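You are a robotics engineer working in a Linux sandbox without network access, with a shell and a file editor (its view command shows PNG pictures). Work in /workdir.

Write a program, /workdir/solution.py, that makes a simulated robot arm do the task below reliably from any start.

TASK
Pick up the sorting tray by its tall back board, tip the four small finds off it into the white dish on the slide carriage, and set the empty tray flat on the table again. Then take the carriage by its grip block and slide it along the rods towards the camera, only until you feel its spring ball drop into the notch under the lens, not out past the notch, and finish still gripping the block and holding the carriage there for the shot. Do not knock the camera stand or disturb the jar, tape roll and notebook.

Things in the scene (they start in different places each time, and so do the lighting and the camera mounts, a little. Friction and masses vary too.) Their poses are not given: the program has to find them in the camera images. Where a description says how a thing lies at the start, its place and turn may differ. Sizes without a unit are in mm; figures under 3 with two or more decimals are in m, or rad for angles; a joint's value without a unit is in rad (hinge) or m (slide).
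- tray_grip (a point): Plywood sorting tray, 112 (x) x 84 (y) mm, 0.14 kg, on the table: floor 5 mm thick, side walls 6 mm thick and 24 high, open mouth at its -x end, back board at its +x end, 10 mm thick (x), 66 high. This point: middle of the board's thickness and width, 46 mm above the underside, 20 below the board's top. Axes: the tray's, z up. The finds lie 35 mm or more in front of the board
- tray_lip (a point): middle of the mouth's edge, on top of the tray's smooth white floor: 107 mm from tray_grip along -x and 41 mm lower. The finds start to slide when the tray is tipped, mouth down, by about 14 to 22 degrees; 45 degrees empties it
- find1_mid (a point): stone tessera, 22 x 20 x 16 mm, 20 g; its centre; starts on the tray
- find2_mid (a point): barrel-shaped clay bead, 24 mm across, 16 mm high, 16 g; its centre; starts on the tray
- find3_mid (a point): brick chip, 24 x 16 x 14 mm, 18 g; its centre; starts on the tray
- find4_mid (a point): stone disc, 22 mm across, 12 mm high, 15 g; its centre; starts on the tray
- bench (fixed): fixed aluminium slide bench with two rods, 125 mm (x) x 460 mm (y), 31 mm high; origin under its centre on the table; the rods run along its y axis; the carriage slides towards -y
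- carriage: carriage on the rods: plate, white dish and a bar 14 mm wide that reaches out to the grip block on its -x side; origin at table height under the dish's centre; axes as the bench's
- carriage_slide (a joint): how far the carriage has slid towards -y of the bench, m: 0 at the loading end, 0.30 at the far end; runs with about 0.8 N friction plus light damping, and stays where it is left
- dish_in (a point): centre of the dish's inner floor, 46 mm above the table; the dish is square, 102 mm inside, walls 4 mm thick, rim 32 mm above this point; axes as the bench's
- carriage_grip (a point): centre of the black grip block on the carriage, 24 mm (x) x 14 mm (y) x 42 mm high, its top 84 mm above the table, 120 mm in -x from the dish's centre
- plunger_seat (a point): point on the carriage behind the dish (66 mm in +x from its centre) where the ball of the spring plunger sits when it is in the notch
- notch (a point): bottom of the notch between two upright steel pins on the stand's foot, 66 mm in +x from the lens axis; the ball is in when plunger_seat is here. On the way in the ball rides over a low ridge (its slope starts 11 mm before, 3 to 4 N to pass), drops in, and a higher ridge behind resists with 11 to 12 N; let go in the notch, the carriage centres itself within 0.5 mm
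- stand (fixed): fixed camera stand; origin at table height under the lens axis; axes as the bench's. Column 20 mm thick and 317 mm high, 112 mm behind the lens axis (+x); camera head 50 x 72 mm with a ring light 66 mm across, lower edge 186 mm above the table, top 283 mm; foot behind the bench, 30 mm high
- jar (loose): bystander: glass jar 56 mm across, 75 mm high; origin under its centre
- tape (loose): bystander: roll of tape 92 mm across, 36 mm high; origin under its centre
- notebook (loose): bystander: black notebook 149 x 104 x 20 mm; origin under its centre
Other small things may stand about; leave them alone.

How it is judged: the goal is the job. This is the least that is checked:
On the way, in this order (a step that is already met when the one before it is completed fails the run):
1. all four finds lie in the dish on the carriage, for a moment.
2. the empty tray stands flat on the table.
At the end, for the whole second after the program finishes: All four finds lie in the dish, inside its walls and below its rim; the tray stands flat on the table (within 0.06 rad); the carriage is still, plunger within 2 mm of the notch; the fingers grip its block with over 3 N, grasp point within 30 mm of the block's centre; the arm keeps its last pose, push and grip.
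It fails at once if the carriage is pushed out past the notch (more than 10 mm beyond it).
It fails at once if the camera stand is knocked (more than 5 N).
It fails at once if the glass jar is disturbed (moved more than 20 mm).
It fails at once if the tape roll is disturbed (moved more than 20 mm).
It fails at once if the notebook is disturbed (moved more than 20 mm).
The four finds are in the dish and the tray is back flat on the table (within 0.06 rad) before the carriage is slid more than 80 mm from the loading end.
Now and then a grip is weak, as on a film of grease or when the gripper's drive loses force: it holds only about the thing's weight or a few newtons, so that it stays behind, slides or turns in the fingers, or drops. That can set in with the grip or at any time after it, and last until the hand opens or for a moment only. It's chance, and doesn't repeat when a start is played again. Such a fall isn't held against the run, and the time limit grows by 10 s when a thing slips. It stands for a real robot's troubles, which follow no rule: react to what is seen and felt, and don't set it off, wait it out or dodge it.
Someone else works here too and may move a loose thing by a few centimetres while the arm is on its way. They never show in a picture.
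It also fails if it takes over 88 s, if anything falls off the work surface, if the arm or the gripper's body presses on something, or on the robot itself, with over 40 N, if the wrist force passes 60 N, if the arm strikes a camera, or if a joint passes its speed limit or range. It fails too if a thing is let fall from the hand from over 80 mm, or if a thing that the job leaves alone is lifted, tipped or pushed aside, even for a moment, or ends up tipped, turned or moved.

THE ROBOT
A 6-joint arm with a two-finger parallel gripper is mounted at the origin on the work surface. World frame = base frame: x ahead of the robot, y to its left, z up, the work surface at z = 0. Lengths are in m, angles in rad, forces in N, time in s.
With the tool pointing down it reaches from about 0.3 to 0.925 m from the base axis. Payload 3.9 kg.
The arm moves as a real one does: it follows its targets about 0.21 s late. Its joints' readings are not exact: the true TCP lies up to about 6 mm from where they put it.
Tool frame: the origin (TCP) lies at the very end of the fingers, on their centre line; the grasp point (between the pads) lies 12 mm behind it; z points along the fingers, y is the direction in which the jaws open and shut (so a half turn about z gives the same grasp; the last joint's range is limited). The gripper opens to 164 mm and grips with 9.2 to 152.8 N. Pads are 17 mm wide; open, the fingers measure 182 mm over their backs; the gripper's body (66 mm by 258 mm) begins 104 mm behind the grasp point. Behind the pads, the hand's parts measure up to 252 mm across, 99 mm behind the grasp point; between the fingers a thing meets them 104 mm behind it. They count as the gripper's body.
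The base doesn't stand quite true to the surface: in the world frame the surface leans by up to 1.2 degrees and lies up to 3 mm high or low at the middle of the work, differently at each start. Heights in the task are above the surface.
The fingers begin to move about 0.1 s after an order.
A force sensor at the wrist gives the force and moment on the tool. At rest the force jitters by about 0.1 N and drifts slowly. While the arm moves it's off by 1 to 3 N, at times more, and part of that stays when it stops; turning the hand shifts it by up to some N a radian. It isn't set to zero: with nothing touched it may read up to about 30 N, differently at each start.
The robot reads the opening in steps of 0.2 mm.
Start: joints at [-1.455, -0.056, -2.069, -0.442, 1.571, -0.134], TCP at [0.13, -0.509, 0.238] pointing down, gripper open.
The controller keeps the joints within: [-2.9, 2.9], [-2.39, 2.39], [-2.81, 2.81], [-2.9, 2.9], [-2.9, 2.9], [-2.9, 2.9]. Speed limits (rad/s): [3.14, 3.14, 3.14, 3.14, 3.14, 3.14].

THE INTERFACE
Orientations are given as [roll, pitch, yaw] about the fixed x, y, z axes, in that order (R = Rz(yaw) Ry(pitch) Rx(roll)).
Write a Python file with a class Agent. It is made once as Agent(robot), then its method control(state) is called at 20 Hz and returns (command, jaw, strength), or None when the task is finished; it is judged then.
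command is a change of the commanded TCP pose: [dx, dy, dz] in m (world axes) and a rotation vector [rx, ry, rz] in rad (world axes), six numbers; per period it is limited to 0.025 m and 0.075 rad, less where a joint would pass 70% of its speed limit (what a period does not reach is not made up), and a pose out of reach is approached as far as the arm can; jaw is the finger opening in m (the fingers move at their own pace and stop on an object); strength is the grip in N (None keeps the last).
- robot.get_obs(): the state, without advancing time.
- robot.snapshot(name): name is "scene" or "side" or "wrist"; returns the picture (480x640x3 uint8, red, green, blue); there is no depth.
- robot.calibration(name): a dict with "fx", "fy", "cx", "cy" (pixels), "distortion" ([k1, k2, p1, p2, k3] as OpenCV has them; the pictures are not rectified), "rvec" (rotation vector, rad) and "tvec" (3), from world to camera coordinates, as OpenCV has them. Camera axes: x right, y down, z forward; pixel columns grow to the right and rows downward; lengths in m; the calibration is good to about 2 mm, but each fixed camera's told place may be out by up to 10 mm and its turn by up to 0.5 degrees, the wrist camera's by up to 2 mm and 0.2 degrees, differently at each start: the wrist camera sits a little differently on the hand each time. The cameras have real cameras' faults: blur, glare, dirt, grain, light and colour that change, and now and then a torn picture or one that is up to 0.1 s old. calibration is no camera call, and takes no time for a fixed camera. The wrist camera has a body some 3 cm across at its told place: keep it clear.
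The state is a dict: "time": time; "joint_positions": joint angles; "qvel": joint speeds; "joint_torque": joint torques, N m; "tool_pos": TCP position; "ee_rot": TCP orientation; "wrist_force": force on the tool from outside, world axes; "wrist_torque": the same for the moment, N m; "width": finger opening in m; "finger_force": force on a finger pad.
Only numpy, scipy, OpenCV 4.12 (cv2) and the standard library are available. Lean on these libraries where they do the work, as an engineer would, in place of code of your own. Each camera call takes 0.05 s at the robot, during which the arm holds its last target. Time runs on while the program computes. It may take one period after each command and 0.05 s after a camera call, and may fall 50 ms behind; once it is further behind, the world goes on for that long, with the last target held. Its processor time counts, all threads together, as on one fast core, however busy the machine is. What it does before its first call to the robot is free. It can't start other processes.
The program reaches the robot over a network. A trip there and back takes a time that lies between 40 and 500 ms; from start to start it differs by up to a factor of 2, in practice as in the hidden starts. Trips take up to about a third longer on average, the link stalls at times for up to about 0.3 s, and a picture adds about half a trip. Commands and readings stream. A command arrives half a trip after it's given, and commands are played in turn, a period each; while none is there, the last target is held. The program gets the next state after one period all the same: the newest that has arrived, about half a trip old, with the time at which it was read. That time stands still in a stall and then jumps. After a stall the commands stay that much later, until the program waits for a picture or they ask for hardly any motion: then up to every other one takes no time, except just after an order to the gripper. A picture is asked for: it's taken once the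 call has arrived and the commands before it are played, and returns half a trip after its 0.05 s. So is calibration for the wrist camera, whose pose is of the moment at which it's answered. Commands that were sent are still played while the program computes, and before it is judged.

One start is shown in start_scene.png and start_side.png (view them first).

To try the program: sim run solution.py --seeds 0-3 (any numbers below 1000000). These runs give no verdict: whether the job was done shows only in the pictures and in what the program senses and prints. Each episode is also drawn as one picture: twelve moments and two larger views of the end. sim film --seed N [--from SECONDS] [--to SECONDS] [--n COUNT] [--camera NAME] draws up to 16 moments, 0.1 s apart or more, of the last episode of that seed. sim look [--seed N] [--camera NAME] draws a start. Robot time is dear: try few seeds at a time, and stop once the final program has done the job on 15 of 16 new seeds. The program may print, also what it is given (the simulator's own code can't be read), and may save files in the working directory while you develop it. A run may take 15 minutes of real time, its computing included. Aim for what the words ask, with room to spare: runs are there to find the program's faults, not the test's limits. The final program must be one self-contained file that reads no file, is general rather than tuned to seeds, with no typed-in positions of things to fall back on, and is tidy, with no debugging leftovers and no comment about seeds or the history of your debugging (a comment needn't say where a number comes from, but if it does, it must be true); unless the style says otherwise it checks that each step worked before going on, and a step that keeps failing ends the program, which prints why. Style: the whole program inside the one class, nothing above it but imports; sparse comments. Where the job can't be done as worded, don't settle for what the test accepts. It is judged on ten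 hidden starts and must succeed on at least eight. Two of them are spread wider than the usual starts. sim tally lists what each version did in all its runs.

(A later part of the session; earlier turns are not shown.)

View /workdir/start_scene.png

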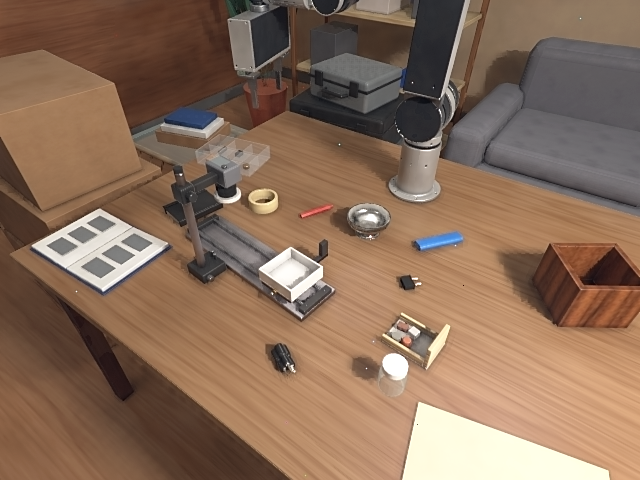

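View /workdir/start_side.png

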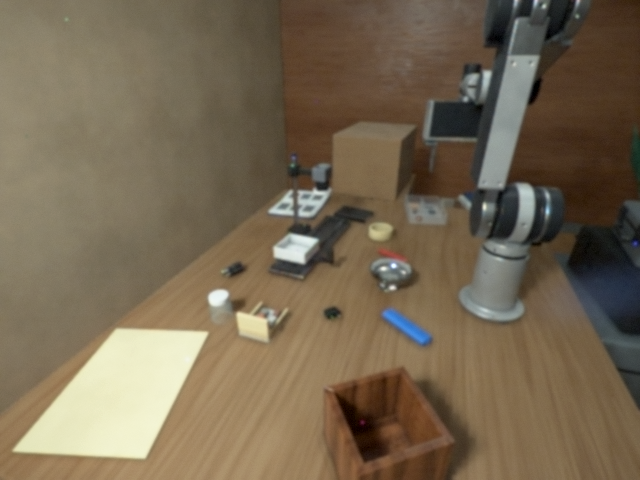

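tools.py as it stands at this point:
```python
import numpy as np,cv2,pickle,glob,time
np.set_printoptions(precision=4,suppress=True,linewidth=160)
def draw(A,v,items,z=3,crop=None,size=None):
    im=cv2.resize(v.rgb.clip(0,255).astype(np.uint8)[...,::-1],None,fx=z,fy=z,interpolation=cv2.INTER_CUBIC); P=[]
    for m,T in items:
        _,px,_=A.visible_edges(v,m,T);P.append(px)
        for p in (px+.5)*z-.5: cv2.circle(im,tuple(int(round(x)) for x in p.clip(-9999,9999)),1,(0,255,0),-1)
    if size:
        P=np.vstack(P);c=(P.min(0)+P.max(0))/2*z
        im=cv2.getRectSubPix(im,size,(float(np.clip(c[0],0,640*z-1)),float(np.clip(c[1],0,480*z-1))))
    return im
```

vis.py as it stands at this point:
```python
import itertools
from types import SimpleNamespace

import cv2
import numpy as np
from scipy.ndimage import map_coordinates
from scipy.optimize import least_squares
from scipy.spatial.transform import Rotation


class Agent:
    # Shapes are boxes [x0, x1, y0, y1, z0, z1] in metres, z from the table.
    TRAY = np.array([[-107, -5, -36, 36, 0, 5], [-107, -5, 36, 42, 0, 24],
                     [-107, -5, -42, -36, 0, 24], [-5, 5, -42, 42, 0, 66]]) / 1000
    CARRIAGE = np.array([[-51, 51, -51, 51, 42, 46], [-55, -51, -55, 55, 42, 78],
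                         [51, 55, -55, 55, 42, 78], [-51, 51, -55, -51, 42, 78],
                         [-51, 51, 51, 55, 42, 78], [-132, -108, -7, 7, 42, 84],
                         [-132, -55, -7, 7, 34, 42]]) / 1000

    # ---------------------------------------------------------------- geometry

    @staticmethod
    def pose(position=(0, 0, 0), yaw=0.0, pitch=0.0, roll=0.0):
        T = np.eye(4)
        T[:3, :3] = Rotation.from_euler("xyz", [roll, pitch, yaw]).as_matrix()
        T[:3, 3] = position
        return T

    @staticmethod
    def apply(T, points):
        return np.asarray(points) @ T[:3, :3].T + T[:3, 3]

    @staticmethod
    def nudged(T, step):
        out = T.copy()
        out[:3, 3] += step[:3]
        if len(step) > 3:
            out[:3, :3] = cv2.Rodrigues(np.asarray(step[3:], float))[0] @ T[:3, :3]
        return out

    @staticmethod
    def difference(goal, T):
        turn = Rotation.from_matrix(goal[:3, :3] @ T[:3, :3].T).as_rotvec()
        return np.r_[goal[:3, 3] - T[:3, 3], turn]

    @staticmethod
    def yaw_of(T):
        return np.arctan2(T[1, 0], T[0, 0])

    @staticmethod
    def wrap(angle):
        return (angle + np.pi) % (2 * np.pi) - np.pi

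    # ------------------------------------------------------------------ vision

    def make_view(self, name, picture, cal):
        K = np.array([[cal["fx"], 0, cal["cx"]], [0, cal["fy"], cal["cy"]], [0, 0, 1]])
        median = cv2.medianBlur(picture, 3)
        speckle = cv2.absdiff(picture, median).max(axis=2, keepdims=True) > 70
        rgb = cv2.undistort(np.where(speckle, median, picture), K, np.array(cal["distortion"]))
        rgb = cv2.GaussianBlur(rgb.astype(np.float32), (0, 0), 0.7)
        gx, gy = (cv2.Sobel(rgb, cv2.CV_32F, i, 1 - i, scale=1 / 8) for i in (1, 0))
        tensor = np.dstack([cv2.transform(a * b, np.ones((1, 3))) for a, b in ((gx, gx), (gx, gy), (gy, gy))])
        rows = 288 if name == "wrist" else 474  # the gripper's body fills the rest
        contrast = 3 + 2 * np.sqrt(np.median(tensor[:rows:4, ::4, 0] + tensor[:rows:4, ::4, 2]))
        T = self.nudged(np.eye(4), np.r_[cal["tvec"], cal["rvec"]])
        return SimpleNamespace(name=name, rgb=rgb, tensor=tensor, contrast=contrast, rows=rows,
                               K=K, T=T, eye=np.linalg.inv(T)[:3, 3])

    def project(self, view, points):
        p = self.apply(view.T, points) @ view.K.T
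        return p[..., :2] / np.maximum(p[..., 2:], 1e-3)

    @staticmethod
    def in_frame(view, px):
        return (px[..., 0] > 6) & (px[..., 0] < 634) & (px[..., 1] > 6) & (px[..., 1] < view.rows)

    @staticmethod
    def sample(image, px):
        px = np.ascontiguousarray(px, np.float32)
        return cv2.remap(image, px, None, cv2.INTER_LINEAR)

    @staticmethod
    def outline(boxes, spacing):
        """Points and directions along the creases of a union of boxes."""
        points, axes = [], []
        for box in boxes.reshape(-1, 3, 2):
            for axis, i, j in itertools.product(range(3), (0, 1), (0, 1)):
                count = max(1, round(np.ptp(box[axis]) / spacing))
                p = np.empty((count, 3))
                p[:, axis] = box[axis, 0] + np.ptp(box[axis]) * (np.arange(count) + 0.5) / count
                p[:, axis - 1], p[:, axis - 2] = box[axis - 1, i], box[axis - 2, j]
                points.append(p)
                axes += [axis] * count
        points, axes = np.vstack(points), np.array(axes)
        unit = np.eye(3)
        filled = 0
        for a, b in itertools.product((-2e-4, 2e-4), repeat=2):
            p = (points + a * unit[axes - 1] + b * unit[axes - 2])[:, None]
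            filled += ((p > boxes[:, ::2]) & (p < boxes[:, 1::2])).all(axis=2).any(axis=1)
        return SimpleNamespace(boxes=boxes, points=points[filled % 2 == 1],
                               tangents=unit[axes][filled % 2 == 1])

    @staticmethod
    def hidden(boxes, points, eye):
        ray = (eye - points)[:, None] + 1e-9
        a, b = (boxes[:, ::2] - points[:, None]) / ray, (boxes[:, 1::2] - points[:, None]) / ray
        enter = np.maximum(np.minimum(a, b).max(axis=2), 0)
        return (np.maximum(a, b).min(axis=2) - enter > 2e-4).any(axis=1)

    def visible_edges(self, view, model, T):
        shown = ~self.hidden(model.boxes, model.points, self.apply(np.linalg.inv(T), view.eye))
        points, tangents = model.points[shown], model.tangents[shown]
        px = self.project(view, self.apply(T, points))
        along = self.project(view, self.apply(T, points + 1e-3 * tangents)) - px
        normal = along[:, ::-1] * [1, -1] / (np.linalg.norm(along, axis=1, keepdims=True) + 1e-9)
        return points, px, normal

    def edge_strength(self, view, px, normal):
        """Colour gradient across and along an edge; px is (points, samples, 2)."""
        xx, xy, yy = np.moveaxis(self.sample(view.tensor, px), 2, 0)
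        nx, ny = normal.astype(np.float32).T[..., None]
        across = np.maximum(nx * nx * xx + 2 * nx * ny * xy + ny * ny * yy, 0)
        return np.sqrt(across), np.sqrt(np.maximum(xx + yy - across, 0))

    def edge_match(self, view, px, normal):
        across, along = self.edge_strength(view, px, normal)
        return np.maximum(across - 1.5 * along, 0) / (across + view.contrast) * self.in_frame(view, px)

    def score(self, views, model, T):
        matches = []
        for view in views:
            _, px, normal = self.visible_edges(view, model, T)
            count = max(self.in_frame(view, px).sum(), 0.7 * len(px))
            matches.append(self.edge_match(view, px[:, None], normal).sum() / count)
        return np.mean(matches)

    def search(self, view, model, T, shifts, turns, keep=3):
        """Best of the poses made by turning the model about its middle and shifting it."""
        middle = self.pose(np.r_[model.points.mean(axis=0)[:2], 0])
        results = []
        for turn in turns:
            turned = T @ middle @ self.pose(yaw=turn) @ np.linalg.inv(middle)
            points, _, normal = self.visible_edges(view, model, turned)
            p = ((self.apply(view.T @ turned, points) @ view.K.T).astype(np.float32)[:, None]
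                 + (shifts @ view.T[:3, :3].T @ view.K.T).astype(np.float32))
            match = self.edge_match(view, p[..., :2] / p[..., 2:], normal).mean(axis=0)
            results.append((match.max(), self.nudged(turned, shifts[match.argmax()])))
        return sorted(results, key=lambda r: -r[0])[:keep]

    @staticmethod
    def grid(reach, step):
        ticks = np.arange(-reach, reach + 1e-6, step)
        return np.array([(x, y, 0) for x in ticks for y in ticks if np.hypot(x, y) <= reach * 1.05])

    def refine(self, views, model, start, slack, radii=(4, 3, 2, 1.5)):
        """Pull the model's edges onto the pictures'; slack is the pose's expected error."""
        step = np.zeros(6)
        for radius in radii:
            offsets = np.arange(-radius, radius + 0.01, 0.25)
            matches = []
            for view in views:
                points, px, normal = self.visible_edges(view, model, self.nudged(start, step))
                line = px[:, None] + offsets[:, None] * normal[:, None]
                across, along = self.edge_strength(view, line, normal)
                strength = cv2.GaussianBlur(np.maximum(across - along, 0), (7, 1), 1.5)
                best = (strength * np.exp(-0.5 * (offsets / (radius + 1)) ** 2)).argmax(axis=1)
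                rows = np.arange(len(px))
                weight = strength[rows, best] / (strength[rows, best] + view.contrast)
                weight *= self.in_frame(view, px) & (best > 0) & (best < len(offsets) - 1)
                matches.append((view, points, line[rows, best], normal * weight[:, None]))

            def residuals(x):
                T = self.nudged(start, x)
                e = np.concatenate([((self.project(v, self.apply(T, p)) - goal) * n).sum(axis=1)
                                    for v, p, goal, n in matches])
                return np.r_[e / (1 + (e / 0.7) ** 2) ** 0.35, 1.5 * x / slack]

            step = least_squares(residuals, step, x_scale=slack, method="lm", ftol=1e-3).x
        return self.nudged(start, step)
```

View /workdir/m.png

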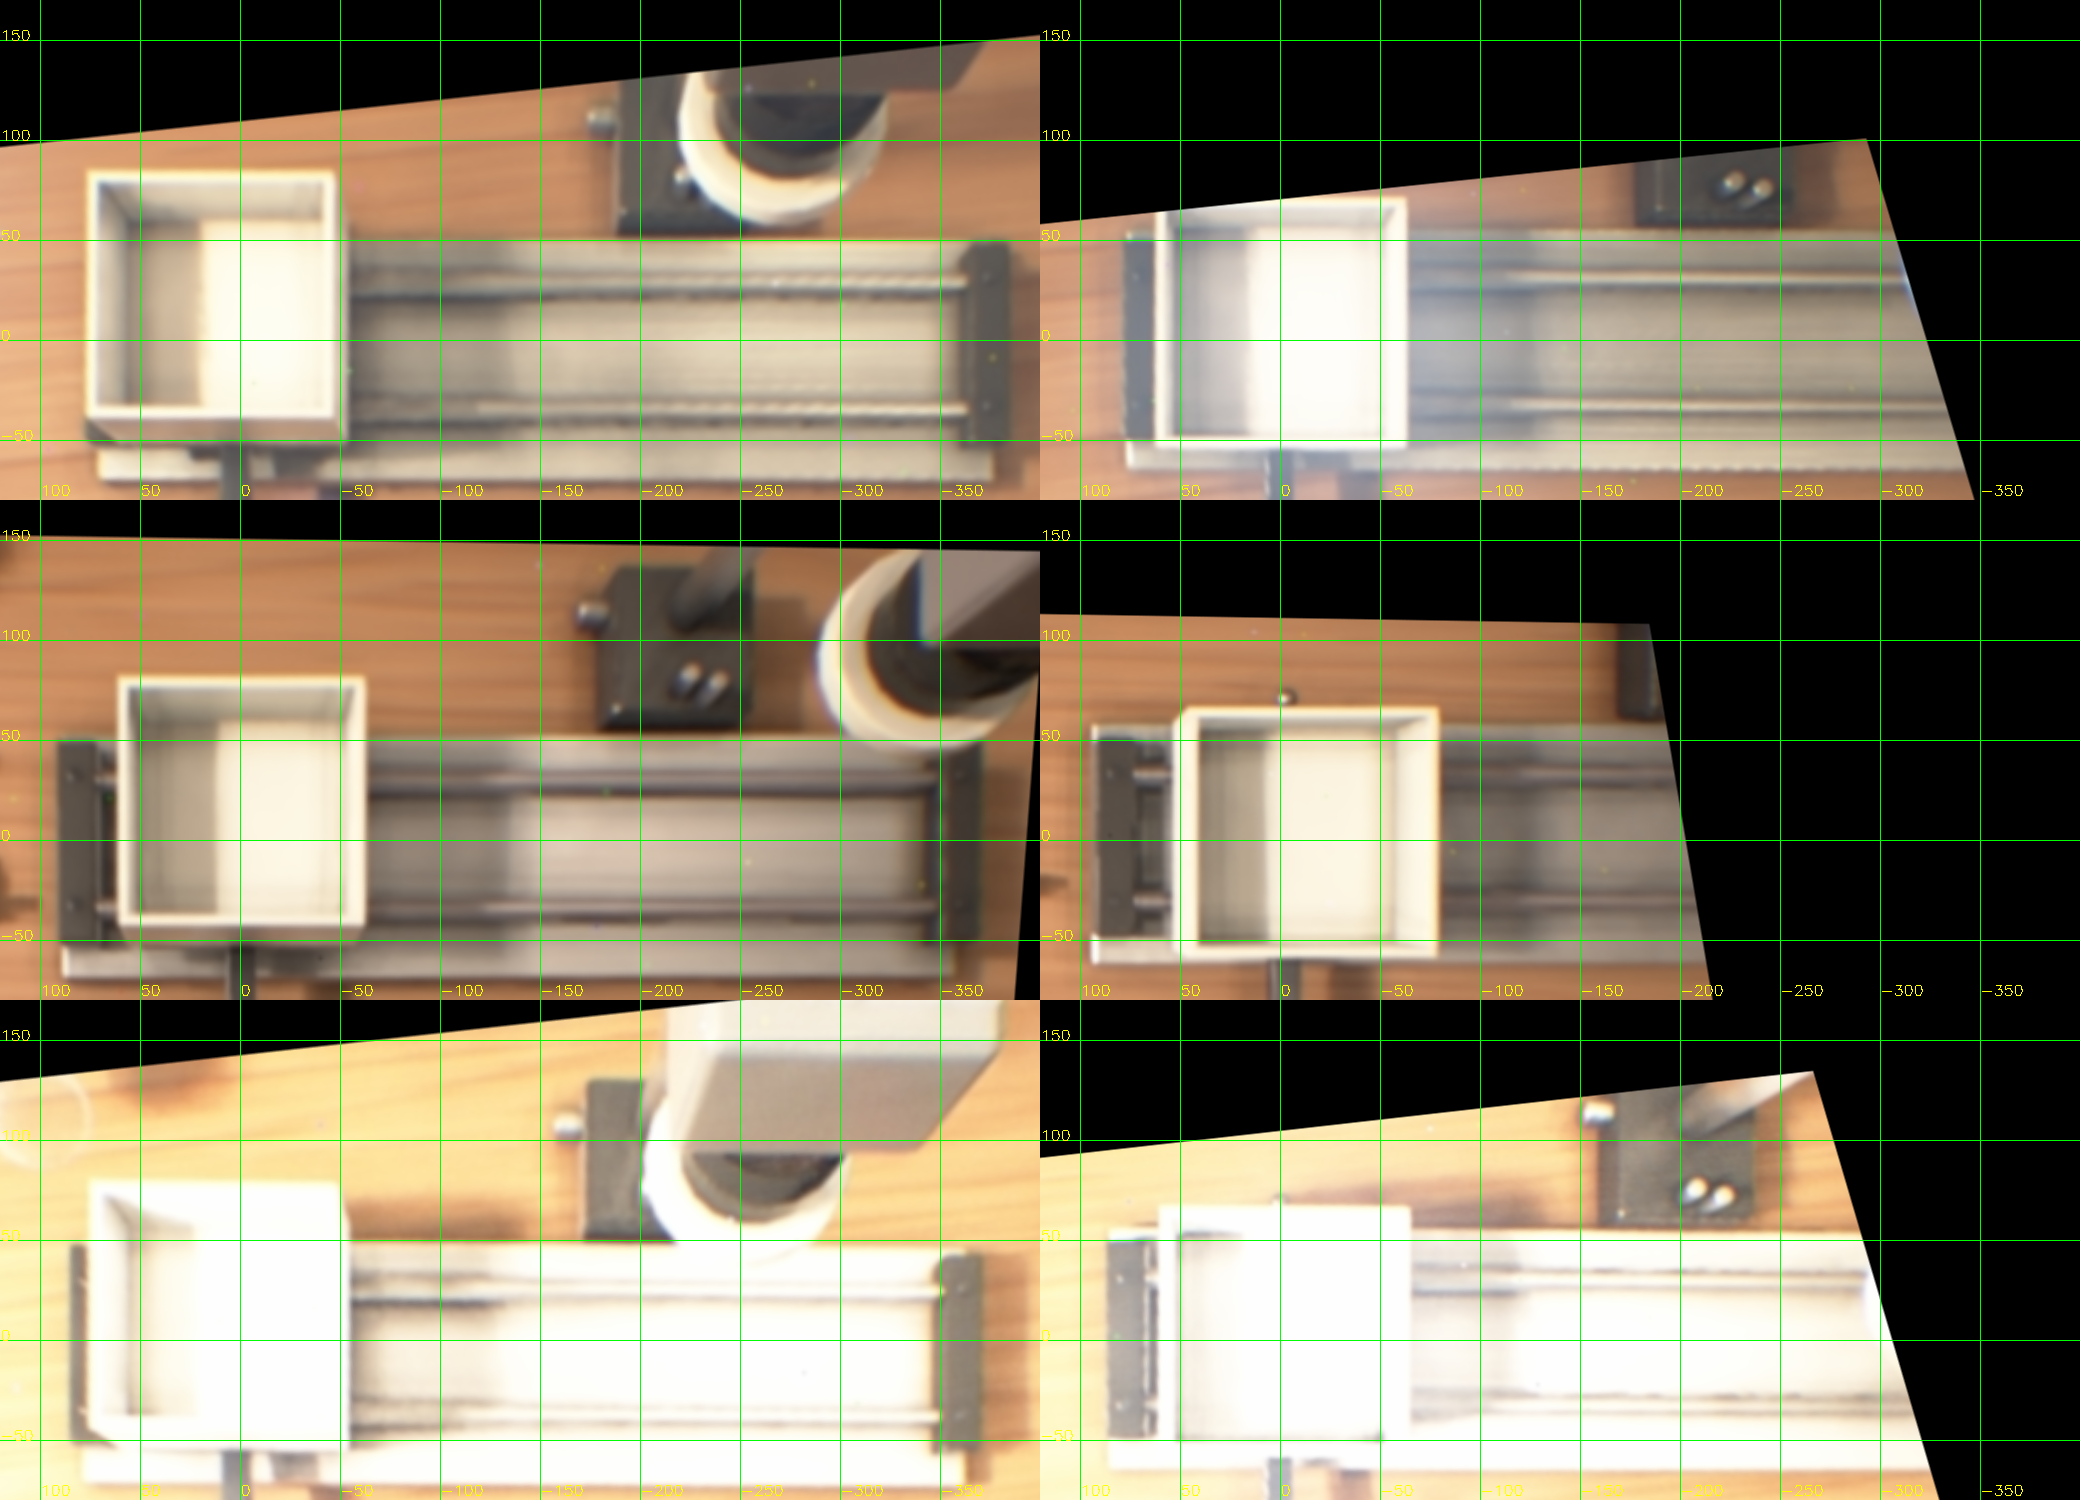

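```bash
cd /workdir; cat > t3.py <<'E'
from tools import *
from vis import Agent
A=Agent(); rows=[]
res=pickle.load(open('d/car.pk','rb'))
D=dict(pt=8,eb=50,ew=20,eh=30,f0=62,f1=138,fy=38,hx=25,hy=36,h0=230,h1=280,ay=10,a0=245,a1=270,cl=18,c0=235,c1=280,db=42,bb=34)
def parts(D):
    d=type('d',(),D)
    B=np.array([[-62.5,62.5,-230,230,0,d.pt],[-d.eb,d.eb,230-d.ew,230,d.pt,d.eh],[-d.eb,d.eb,-230,-230+d.ew,d.pt,d.eh]])/1000
    S=np.array([[d.f0,d.f1,-d.fy,d.fy,0,30],[-d.hx,d.hx,-d.hy,d.hy,d.h0,d.h1],[d.hx,112-d.cl,-d.ay,d.ay,d.a0,d.a1],[112-d.cl,112+d.cl,-d.cl,d.cl,d.c0,d.c1]])/1000
    C=A.CARRIAGE.copy(); C[:5,4]=d.db/1000; C[6,4]=d.bb/1000
    return C,B,S
sh=lambda b,y:b+[0,0,y,y,0,0]
cf=A.outline(A.CARRIAGE,.004); sets=[]
for f in sorted(glob.glob('d/p1*')):
    P,L=pickle.load(open(f,'rb')); V=[A.make_view(*p[:3]) for p in P]; T=res[f]
    Ts=A.refine(V[:1],cf,A.search(V[0],cf,T,A.grid(.03,.002),[0])[0][1],np.array([.02,.02,.01,.01,.01,.2]))
    sets+= [[V[:1],Ts,0,0],[V[2:4],T,0,0]]
for it in range(3):
    C,B,S=parts(D)
    for s in sets:
        for k,b,ys in((2,B,np.arange(-.16,-.12,.0005)),(3,S,np.arange(-.26,-.17,.0005))):
            m=A.outline(b,.006); s[k]=ys[np.argmax([A.score(s[0],m,s[1]@A.pose([0,y,0])) for y in ys])]
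        m=A.outline(np.vstack([C,sh(B,s[2]),sh(S,s[3])]),.005); s[1]=A.refine(s[0],m,s[1],np.array([.02,.02,.01,.02,.02,.2]))
        if it==2: print(s[1][:3,3],A.yaw_of(s[1]),s[1][:3,2],s[2:]); rows.append(draw(A,s[0][0],[(m,s[1])],3 if len(s[0])==1 else 2,size=(950,540)))
    for k in D:
        sc=[]
        for dv in range(-5,6):
            C,B,S=parts({**D,k:D[k]+dv}); sc.append(np.mean([A.score(s[0],A.outline(np.vstack([C,sh(B,s[2]),sh(S,s[3])]),.005),s[1]) for s in sets]))
        D[k]+=int(np.argmax(sc))-5
    print(D)
cv2.imwrite('m.png',np.vstack([np.hstack(rows[i:i+2]) for i in range(0,8,2)]))
E
python3 t3.py
```

View /workdir/m.png

```text
{'pt': 9, 'eb': 48, 'ew': 18, 'eh': 26, 'f0': 66, 'f1': 138, 'fy': 38, 'hx': 23, 'hy': 31, 'h0': 235, 'h1': 277, 'ay': 8, 'a0': 246, 'a1': 268, 'cl': 16, 'c0': 240, 'c1': 277, 'db': 43, 'bb': 31}
{'pt': 9, 'eb': 48, 'ew': 17, 'eh': 26, 'f0': 66, 'f1': 138, 'fy': 36, 'hx': 23, 'hy': 31, 'h0': 235, 'h1': 279, 'ay': 8, 'a0': 246, 'a1': 268, 'cl': 16, 'c0': 240, 'c1': 277, 'db': 43, 'bb': 30}
[ 0.6091  0.1613 -0.008 ] 0.10735805785631476 [0.0405 0.0049 0.9992] [np.float64(-0.145), np.float64(-0.22449999999999998)]
[0.6106 0.1566 0.0019] 0.10259267983168925 [0.0053 0.019  0.9998] [np.float64(-0.142), np.float64(-0.17049999999999993)]
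[ 0.5805  0.1339 -0.0043] -0.10508974313132015 [ 0.02   -0.0174  0.9996] [np.float64(-0.153), np.float64(-0.21999999999999997)]
[0.5862 0.1202 0.0052] -0.10392905460924494 [-0.0056 -0.0046  1.    ] [np.float64(-0.1535), np.float64(-0.22649999999999998)]
[0.5487 0.009  0.0002] 0.01587534286931285 [0.0069 0.0038 1.    ] [np.float64(-0.13799999999999998), np.float64(-0.21599999999999997)]
[0.5468 0.0015 0.0024] 0.01593870520453644 [-0.0206  0.0041  0.9998] [np.float64(-0.14049999999999999), np.float64(-0.22349999999999998)]
[0.5419 0.1105 0.0136] -0.12776374211655653 [ 0.0323 -0.0126  0.9994] [np.float64(-0.144), np.float64(-0.20449999999999996)]
[0.5492 0.1045 0.0109] -0.11862747573089832 [ 0.0103 -0.0027  0.9999] [np.float64(-0.143), np.float64(-0.20899999999999996)]
{'pt': 9, 'eb': 48, 'ew': 17, 'eh': 26, 'f0': 66, 'f1': 138, 'fy': 35, 'hx': 23, 'hy': 33, 'h0': 237, 'h1': 279, 'ay': 8, 'a0': 246, 'a1': 268, 'cl': 16, 'c0': 240, 'c1': 277, 'db': 43, 'bb': 33}
```

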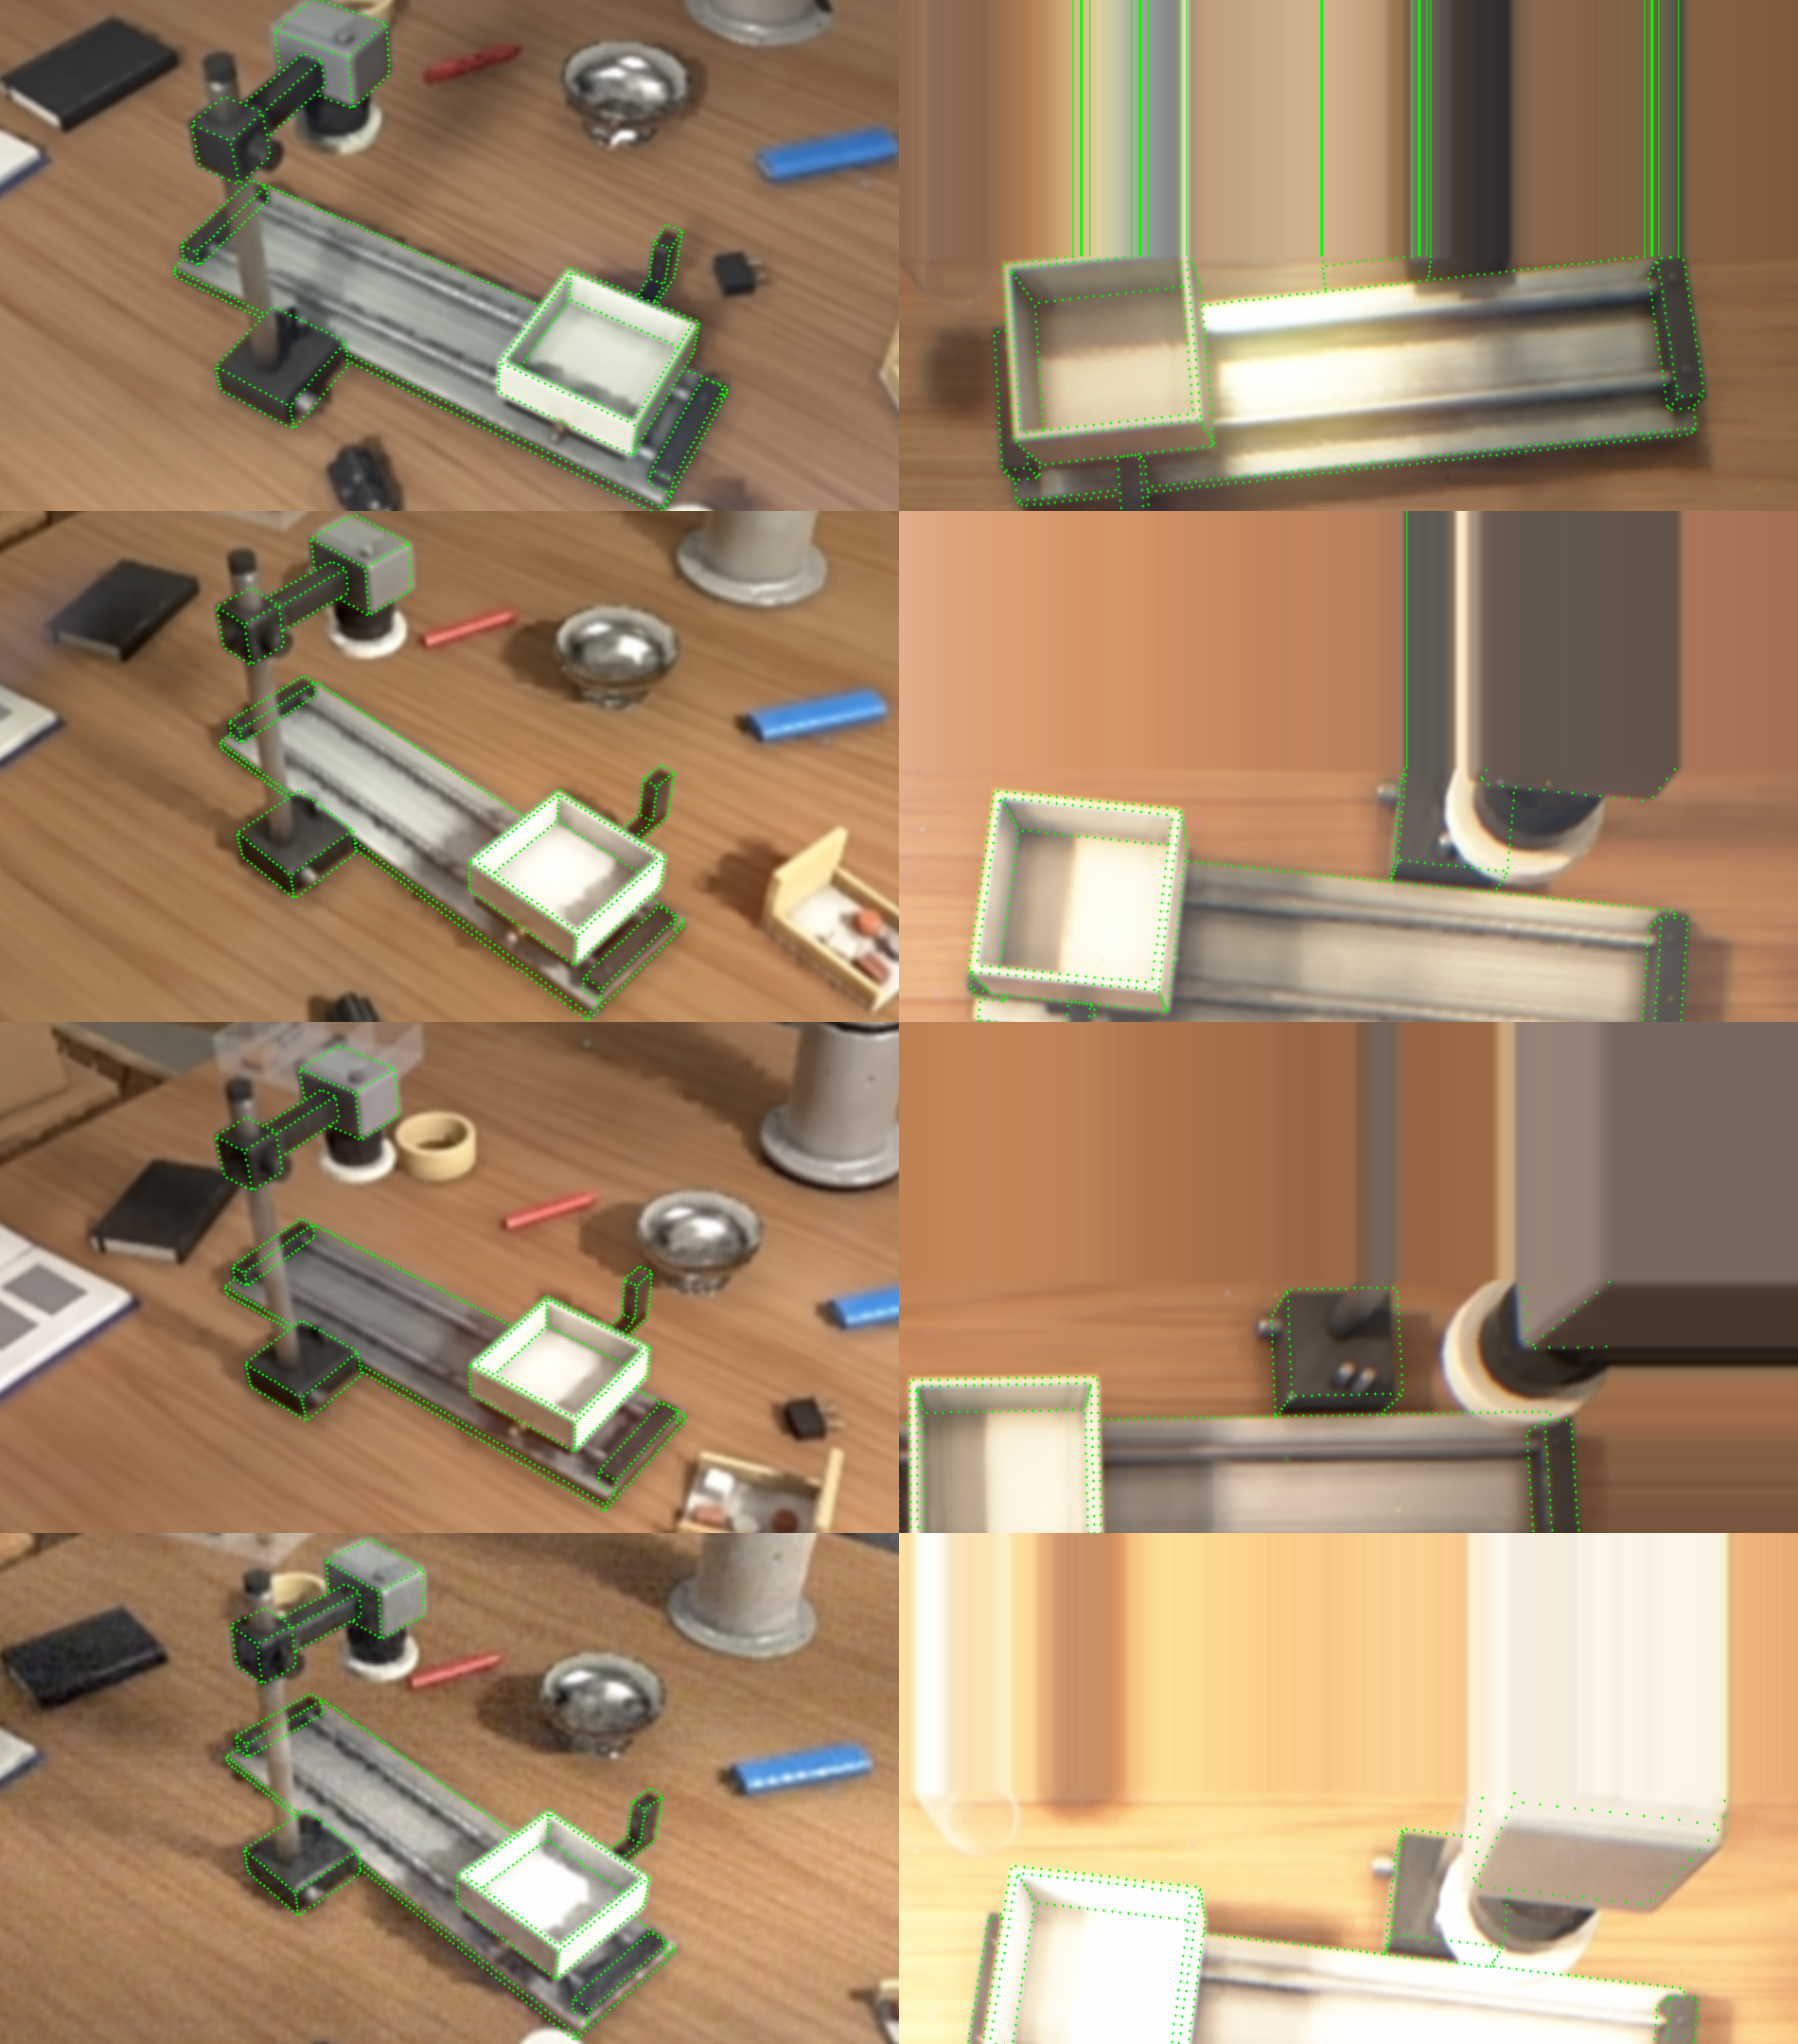

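```bash
cd /workdir; python3 - <<'E'
s=open('vis.py').read()
head,rest=s.split("    # ---------------------------------------------------------------- geometry\n")
head=head.rstrip()+'''
    BENCH = np.array([[-62.5, 62.5, -230, 230, 0, 9], [-49, 49, 212, 230, 9, 28],
                      [-49, 49, -230, -212, 9, 28]]) / 1000
    STAND = np.array([[65, 138, -36, 36, 0, 30], [-24, 24, -33, 33, 236, 279],
                      [24, 96, -8, 8, 246, 268], [96, 128, -16, 16, 240, 277]]) / 1000
    PERIOD = 0.05

    class Failure(Exception):
        pass

    def __init__(self, robot):
        cv2.setNumThreads(1)
        self.tray_model = self.outline(self.TRAY, 0.004)
        self.tray_sketch = self.outline(self.TRAY, 0.016)
        self.carriage_model = self.outline(self.CARRIAGE, 0.004)
        self.carriage_sketch = self.outline(self.CARRIAGE, 0.018)
        self.robot = robot
        self.state = robot.get_obs()
        self.target = self.hand()
        self.jaw, self.strength = self.state["width"], 40.0
        self.steps = self.job()

    def control(self, state):
        self.state = state
        try:
            command = next(self.steps, None)
        except self.Failure as reason:
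            print(f"Giving up: {reason}")
            return None
        return None if command is None else (command, self.jaw, self.strength)

    def job(self):
        self.look_around()
        yield from self.survey_bench()
        yield from self.pick_tray()
        yield from self.pour()
        yield from self.put_tray_down()
        yield from self.grip_block()
        yield from self.slide_to_notch()

'''
rest=rest[:rest.index("    def refine(")]
rest=rest.replace('''        points, axes = [], []
        for box in boxes.reshape(-1, 3, 2):''','''        points, axes, owners = [], [], []
        for owner, box in enumerate(boxes.reshape(-1, 3, 2)):''').replace('''                axes += [axis] * count
''','''                axes += [axis] * count
                owners += [owner] * count
''').replace('''        return SimpleNamespace(boxes=boxes, points=points[filled % 2 == 1],
                               tangents=unit[axes][filled % 2 == 1])''','''        crease = filled % 2 == 1
        return SimpleNamespace(boxes=boxes, points=points[crease], tangents=unit[axes][crease],
                               owners=np.array(owners)[crease])''').replace("return points, px, normal","return shown, px, normal").replace("points, _, normal = self.visible_edges(view, model, turned)\n","shown, _, normal = self.visible_edges(view, model, turned)\n            points = model.points[shown]\n")
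rest+='''    def refine(self, views, model, start, slack, radii=(4, 3, 2, 1.5), sliding=None):
        """Pull the model's edges onto the pictures'; slack is the expected error of each unknown.

        With sliding (boxes x parts), those parts may also move along y; their moves are returned too.
        """
        slack = np.array(slack)
        parts = np.zeros((len(model.boxes), 0)) if sliding is None else sliding
        step = np.zeros(len(slack))

        def pixels(view, shown, x):
            points = model.points[shown] + np.outer(parts[model.owners[shown]] @ x[6:], [0, 1, 0])
            return self.project(view, self.apply(self.nudged(start, x[:6]), points))

        def residuals(x, matches):
            e = np.concatenate([((pixels(view, shown, x) - goal) * normal).sum(axis=1)
                                for view, shown, goal, normal in matches])
            return np.r_[e / (1 + (e / 0.7) ** 2) ** 0.35, 1.5 * x / slack]

        for radius in radii:
            offsets = np.arange(-radius, radius + 0.01, 0.25)
            matches = []
            for view in views:
                shown, _, normal = self.visible_edges(view, model, self.nudged(start, step[:6]))
                px = pixels(view, shown, step)
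                line = px[:, None] + offsets[:, None] * normal[:, None]
                across, along = self.edge_strength(view, line, normal)
                strength = cv2.GaussianBlur(np.maximum(across - along, 0), (7, 1), 1.5)
                best = (strength * np.exp(-0.5 * (offsets / (radius + 1)) ** 2)).argmax(axis=1)
                rows = np.arange(len(px))
                weight = strength[rows, best] / (strength[rows, best] + view.contrast)
                weight *= self.in_frame(view, px) & (best > 0) & (best < len(offsets) - 1)
                matches.append((view, shown, line[rows, best], normal * weight[:, None]))
            step = least_squares(residuals, step, x_scale=slack, method="lm", ftol=1e-3,
                                 args=(matches,)).x
        T = self.nudged(start, step[:6])
        return T if sliding is None else (T, step[6:])

    def look(self, name):
        picture = self.robot.snapshot(name)
        return self.make_view(name, picture, self.robot.calibration(name))

    def busy_spots(self, view, height, count):
        """Places within reach where the picture is rich in edges and paler than its surroundings."""
        x, y = np.meshgrid(np.arange(0.2, 0.9, 0.004), np.arange(-0.7, 0.7, 0.004))
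        plane = np.dstack([x, y, np.full_like(x, height)])
        px = self.project(view, plane)
        tensor = self.sample(view.tensor, px)
        edges = np.sqrt(np.maximum(tensor[..., 0] + tensor[..., 2], 0))
        green = self.sample(view.rgb, px)[..., 1]
        usable = self.in_frame(view, px) & (np.hypot(x, y) > 0.3) & (np.hypot(x, y) < 0.9)
        pale = cv2.dilate(green, np.ones((5, 5))) > 1.1 * np.median(green[usable])
        interest = cv2.GaussianBlur(edges / (edges + view.contrast) * pale * usable, (0, 0), 9)
        spots = []
        for _ in range(count):
            peak = np.unravel_index(interest.argmax(), interest.shape)
            spots.append(plane[peak] * [1, 1, 0])
            interest[np.hypot(x - x[peak], y - y[peak]) < 0.09] = 0
        return spots

    def spot(self, view, sketch, model, turns):
        found = []
        for place in self.busy_spots(view, sketch.points[:, 2].mean(), 6):
            start = self.pose(place - sketch.points.mean(axis=0) * [1, 1, 0])
            found += self.search(view, sketch, start, self.grid(0.044, 0.004), turns)
        fits = [self.refine([view], model, T, [0.02, 0.02, 0.001, 0.005, 0.005, 0.2], (3, 2))
                for _, T in sorted(found, key=lambda f: -f[0])[:4]]
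        return max(((self.score([view], model, T), T) for T in fits), key=lambda f: f[0])

    def rig_boxes(self):
        along = np.array([0, 0, 1, 1, 0, 0])
        return np.vstack([self.CARRIAGE, self.BENCH + self.offsets[0] * along,
                          self.STAND + self.offsets[1] * along])

    def fit_rig(self, views, start):
        """Fit carriage, bench and stand together; offsets are the latter two's y from the carriage."""
        sliding = np.repeat([[0, 0], [1, 0], [0, 1]],
                            [len(self.CARRIAGE), len(self.BENCH), len(self.STAND)], axis=0)
        self.carriage, moves = self.refine(
            views, self.outline(self.rig_boxes(), 0.006), start,
            [0.02, 0.02, 0.008, 0.008, 0.008, 0.1, 0.01, 0.01], (5, 4, 3, 2, 1.5), sliding)
        self.offsets = self.offsets + moves

    def look_around(self):
        for _ in range(4):
            view = self.look("scene")
            tray_score, self.tray = self.spot(view, self.tray_sketch, self.tray_model,
                                              np.linspace(0, 2 * np.pi, 48, endpoint=False))
            dish_score, carriage = self.spot(view, self.carriage_sketch, self.carriage_model,
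                                             np.arange(-0.8, 0.81, 0.1))
            if min(tray_score, dish_score) > 0.25:
                break
        else:
            raise self.Failure("cannot find the tray and the carriage in the scene picture")
        self.offsets = np.zeros(2)
        for i, (boxes, near, far) in enumerate(((self.BENCH, 0.06, 0.16), (self.STAND, 0.08, 0.31))):
            shifts = -np.outer(np.arange(near, far, 0.001), carriage[:3, 1])
            _, T = self.search(view, self.outline(boxes, 0.008), carriage, shifts, [0])[0]
            self.offsets[i] = (np.linalg.inv(carriage) @ T)[1, 3]
        self.fit_rig([view], carriage)

    def relocate(self, views, sketch, model, guess, reach, turn):
        """Find a thing near where it is expected; the last view leads."""
        found = self.search(views[-1], sketch, guess, self.grid(reach, 0.0025),
                            np.linspace(-turn, turn, 1 + 2 * round(turn / 0.06)))
        fits = [self.refine(views, model, T, [0.02, 0.02, 0.006, 0.008, 0.008, 0.2], (5, 3, 2, 1.5))
                for _, T in found]
        return max(((self.score(views, model, T), T) for T in fits), key=lambda f: f[0])

    # ------------------------------------------------------------------ motion

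    def hand(self):
        roll, pitch, yaw = self.state["ee_rot"]
        return self.pose(self.state["tool_pos"], yaw, pitch, roll)

    def downward(self, position, yaw=0.0, lean=0.0):
        return self.pose(position, yaw, -lean, np.pi)

    @staticmethod
    def posture(T):
        """Base angle, shoulder-to-wrist distance and last joint's angle for a hand pose."""
        wrist = T[:3, 3] - 0.3052 * T[:3, 2]
        base = np.arctan2(wrist[1], wrist[0]) - np.arcsin(0.0704 / np.hypot(*wrist[:2]))
        side = np.array([-np.sin(base), np.cos(base), 0])
        link = np.cross(T[:3, 2], side)
        link /= np.linalg.norm(link)
        span = np.linalg.norm(wrist - 0.2226 * link - 0.0704 * side - [0, 0, 0.2736])
        twist = np.arctan2(np.cross(link, T[:3, 0]) @ T[:3, 2], link @ T[:3, 0])
        return SimpleNamespace(base=base, span=span, twist=twist)

    def step_to(self, T):
        command = self.difference(T, self.target)
        self.target = T
        return command

    def wait(self, seconds):
        """Hold still; returns the mean wrist force."""
        forces = []
        for _ in range(round(seconds / self.PERIOD)):
            yield np.zeros(6)
            forces.append(self.state["wrist_force"])
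        return np.mean(forces, axis=0)

    def settle(self):
        since = self.state["time"]
        for _ in range(30):
            yield np.zeros(6)
            if self.state["time"] - since > 0.3 and np.abs(self.state["qvel"]).max() < 0.015:
                return

    def follow(self, path, seconds, stop=None):
        """Run along path(0..1) with a soft start and end; False if stop() cut it short."""
        count = int(np.ceil(seconds / self.PERIOD))
        for i in range(1, count + 1):
            if stop and stop():
                return False
            u = i / count
            yield self.step_to(path(u * u * (3 - 2 * u)))
        return True

    def move(self, goal, speed=0.25, spin=0.9, stop=None):
        start = self.target
        a, b = self.posture(start), self.posture(goal)
        swing = (b.base - b.twist) - (a.base - a.twist)  # the way round that the last joint allows
        shift = goal[:3, 3] - start[:3, 3]
        tilt = self.difference(self.nudged(goal, [0, 0, 0, 0, 0, -swing]), start)[3:]
        distance = np.linalg.norm(shift)
        seconds = max(distance / speed, np.hypot(swing, np.linalg.norm(tilt)) / spin,
                      0.15 + 1.8 * np.sqrt(distance))

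        def path(u):
            return self.nudged(self.nudged(start, u * np.r_[shift, tilt]), [0, 0, 0, 0, 0, u * swing])

        return (yield from self.follow(path, seconds, stop))

    def go(self, goal, speed=0.25):
        """Move through free space and come to rest, making up for any motion that was cut short."""
        for _ in range(3):
            yield from self.move(goal, speed)
            yield from self.settle()
            error = self.difference(goal, self.hand())
            if np.linalg.norm(error[:3]) < 0.0025 and np.linalg.norm(error[3:]) < 0.012:
                return
            self.target = self.hand()
        raise self.Failure("the arm cannot reach a pose that it needs")

    def set_jaw(self, opening, strength):
        self.jaw, self.strength = opening, strength
        since, widths = self.state["time"], {}
        for _ in range(50):
            yield np.zeros(6)
            widths[self.state["time"]] = self.state["width"]
            recent = list(widths.values())[-4:]
            if self.state["time"] - since > 0.45 and len(recent) == 4 and np.ptp(recent) < 0.0003:
                return

    def pressing(self, limit):
        rest = np.array(self.state["wrist_force"])
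        return lambda: self.state["wrist_force"][2] - rest[2] > limit

    # ------------------------------------------------------------------- steps

    def survey_bench(self):
        seen_from_afar = self.carriage
        first = self.carriage @ self.downward([-0.15, -0.13, 0.24], lean=0.2)
        second = self.carriage @ self.downward([-0.11, 0.06, 0.2], lean=0.15)
        views = []
        for goal in (first, second):
            yield from self.go(goal)
            views.append(self.look("wrist"))
        score, T = self.relocate(views, self.carriage_sketch, self.carriage_model, self.carriage, 0.035, 0)
        self.fit_rig(views, T)
        self.tray[:3, 3] += self.carriage[:3, 3] - seen_from_afar[:3, 3]
        self.tray[2, 3] = self.carriage[2, 3]
        print('rig', score, self.carriage[:3, 3], self.carriage[:3, 2], self.offsets)

    def pick_tray(self):
        self.jaw = 0.044
        side = min((-1, 1), key=lambda s: abs(self.posture(self.tray @ self.downward([0, 0, 0], s * np.pi / 2)).twist))
        yield from self.go(self.tray @ self.downward([-0.1, -side * 0.07, 0.17], side * np.pi / 2))
        v1 = self.look("wrist")
        score, self.tray = self.relocate([v1], self.tray_sketch, self.tray_model, self.tray, 0.07, 0.3)
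        print('tray', score, self.tray[:3, 3])
        grasp = self.downward([0, 0, 0.032], side * np.pi / 2)
        yield from self.go(self.nudged(self.tray @ grasp, [0, 0, 0.06]))
        v2 = self.look("wrist")
        score, self.tray = self.relocate([v1, v2], self.tray_sketch, self.tray_model, self.tray, 0.01, 0.06)
        print('tray', score, self.tray[:3, 3], self.tray[:3, 2])
        yield from self.move(self.tray @ grasp, 0.06, stop=self.pressing(8))
        yield from self.settle()
        self.look("wrist")
        yield from self.set_jaw(0, 60)
        print('grip', self.state["width"], self.state["finger_force"])
        self.look("wrist")
        self.grasp = grasp

    def pour(self):
        yield from self.go(self.nudged(self.tray @ self.grasp, [0, 0, 0.02]), 0.05)
        self.look("wrist")
        yield from self.move(self.nudged(self.tray @ self.grasp, [0, 0, 0.105]), 0.1)

        def tipped(u):
            lip = [-0.012 - 0.012 * u, 0, 0.084 + 0.019 * max(0, 1 - u / 0.3)]
            return self.carriage @ self.pose(lip, np.pi, -0.85 * u) @ self.pose([0.107, 0, 0]) @ self.grasp

        yield from self.move(tipped(0), 0.13, 0.7)
        yield from self.settle()
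        self.look("wrist")
        yield from self.follow(tipped, 3.5)
        yield from self.wait(0.6)
        self.look("wrist")
        yield from self.follow(lambda u: tipped(1 - u), 1.5)

    def put_tray_down(self):
        yield from self.move(self.nudged(self.tray @ self.grasp, [0, 0, 0.105]), 0.2)
        yield from self.go(self.nudged(self.tray @ self.grasp, [0, 0, 0.015]), 0.12)
        self.look("wrist")
        yield from self.move(self.tray @ self.grasp, 0.015, stop=self.pressing(5))
        yield from self.settle()
        yield from self.set_jaw(0.044, 40)
        yield from self.go(self.nudged(self.tray @ self.grasp, [0, 0, 0.1]), 0.15)
        self.look("wrist")

    def grip_block(self):
        ends = (0, self.offsets[1] / 2, self.offsets[1])
        for lean in np.arange(0.2, -0.001, -0.02):
            grasp = self.pose([-0.121, -0.001, 0.072]) @ self.downward([0, 0, 0], lean=lean) @ self.pose([0, 0, 0.012])
            span = min(self.posture(self.carriage @ self.pose([0, y, 0]) @ grasp).span for y in ends)
            if span > 0.17:
                break
        print('lean', lean, span)
        yield from self.go(self.carriage @ self.downward([-0.09, 0, 0.13]))
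        self.look("wrist")
        yield from self.go(self.nudged(self.carriage @ grasp, [0, 0, 0.045]))
        v = self.look("wrist")
        score, T = self.relocate([v], self.carriage_sketch, self.carriage_model, self.carriage, 0.01, 0)
        print('car', score, self.difference(T, self.carriage))
        yield from self.move(self.carriage @ grasp, 0.05, stop=self.pressing(8))
        yield from self.settle()
        self.rest = yield from self.wait(0.2)
        yield from self.set_jaw(0, 20)
        self.look("wrist")

    def slide_to_notch(self):
        axes = self.carriage[:3, :3]
        origin = self.hand()[:3, 3]
        notch = -self.offsets[1] - 0.001
        self.dbg = (self.state["time"], axes, origin, notch, self.rest)
        speed = 0
        while True:
            force = (self.state["wrist_force"] - self.rest) @ axes
            sent = (origin - self.target[:3, 3]) @ axes[:, 1]
            if sent > notch + 0.008 or (sent > notch - 0.012 and force[1] > 7.5):
                break
            speed = min(speed + 0.005, 0.06, max(0.005, 2 * (notch - 0.022 - sent)))
            give = 3e-5 * (force - np.clip(force, -1, 1))
            give[1] = -speed * self.PERIOD
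            yield self.step_to(self.nudged(self.target, axes @ give))
        yield from self.wait(0.6)
        for _ in range(40):
            yield self.step_to(self.nudged(self.target, axes[:, 1] * 0.00015))
        yield from self.wait(0.6)
        self.look("wrist")
        self.look("scene")
'''
open('solution.py','w').write(head+"    # ---------------------------------------------------------------- geometry\n"+rest)
E
cat > harness.txt <<'E'


import pickle, traceback
np.set_printoptions(precision=4, suppress=True, linewidth=150)
_Base = Agent
class Agent(_Base):
    def __init__(s, robot):
        s.pics, s.log, s.dbg = [], [], None
        super().__init__(robot)
    def make_view(s, name, picture, cal):
        s.pics.append((name, picture, cal, s.state, {k: np.copy(getattr(s, k)) for k in ('tray', 'carriage', 'offsets', 'grasp') if hasattr(s, k)}))
        return super().make_view(name, picture, cal)
    def control(s, st):
        s.log.append((st, s.target, s.jaw))
        try: out = super().control(st)
        except Exception: print(traceback.format_exc()); out = None
        if out is None: pickle.dump((s.pics, s.log, s.dbg), open('d/r_SEED.pkl', 'wb'))
        return out
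E
cat > dev.sh <<'E'
for s in "$@"; do (cat ${SRC:-solution.py}; sed "s/SEED/$s/" harness.txt) > dev.py; sim run dev.py --seeds $s | grep -v '^1 run'; done
E
bash dev.sh 0 1
```

```text
seed 0: ran (49.71 s, 0.99 s of it while the program computed)
  peaks (forces smoothed over 0.04 s; joint_speed as a share of its limit): {'wrist_N': 45.04, 'joint_speed': 0.44}
  printed:
    rig 0.290937434864115 [0.5493 0.1052 0.0109] [0.0234 0.0003 0.9997] [-0.143  -0.2082]
    tray 0.5711604527064732 [0.3925 0.4539 0.0138]
    tray 0.5324857913953368 [0.3923 0.4543 0.012 ] [-0.0063 -0.0072  1.    ]
    grip 0.00963 59.99312102794647
    lean 0.14000000000000004 0.1725710792747471
    car 0.3196807001678037 [ 0.0032 -0.0001  0.0032 -0.0023 -0.001  -0.0023]
seed 0 drawn, picture: /workdir/pics/film_6_0.png
seed 1: ran (47.79 s, 1.0 s of it while the program computed)
  peaks (forces smoothed over 0.04 s; joint_speed as a share of its limit): {'wrist_N': 46.55, 'joint_speed': 0.57}
  printed:
    rig 0.389996884650855 [0.6129 0.1581 0.0017] [-0.0119 -0.0022  0.9999] [-0.1446 -0.1936]
    tray 0.5881747654506139 [0.4156 0.3591 0.0053]
    tray 0.5617835752425655 [0.4156 0.3587 0.0036] [-0.0004  0.0004  1.    ]
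    grip 0.00963 59.990699887275696
    lean 0.2 0.22625490022917996
    car 0.5234949163236362 [-0.0018  0.0001  0.0008 -0.0022  0.0107 -0.0344]
seed 1 drawn, picture: /workdir/pics/film_7_1.png
```

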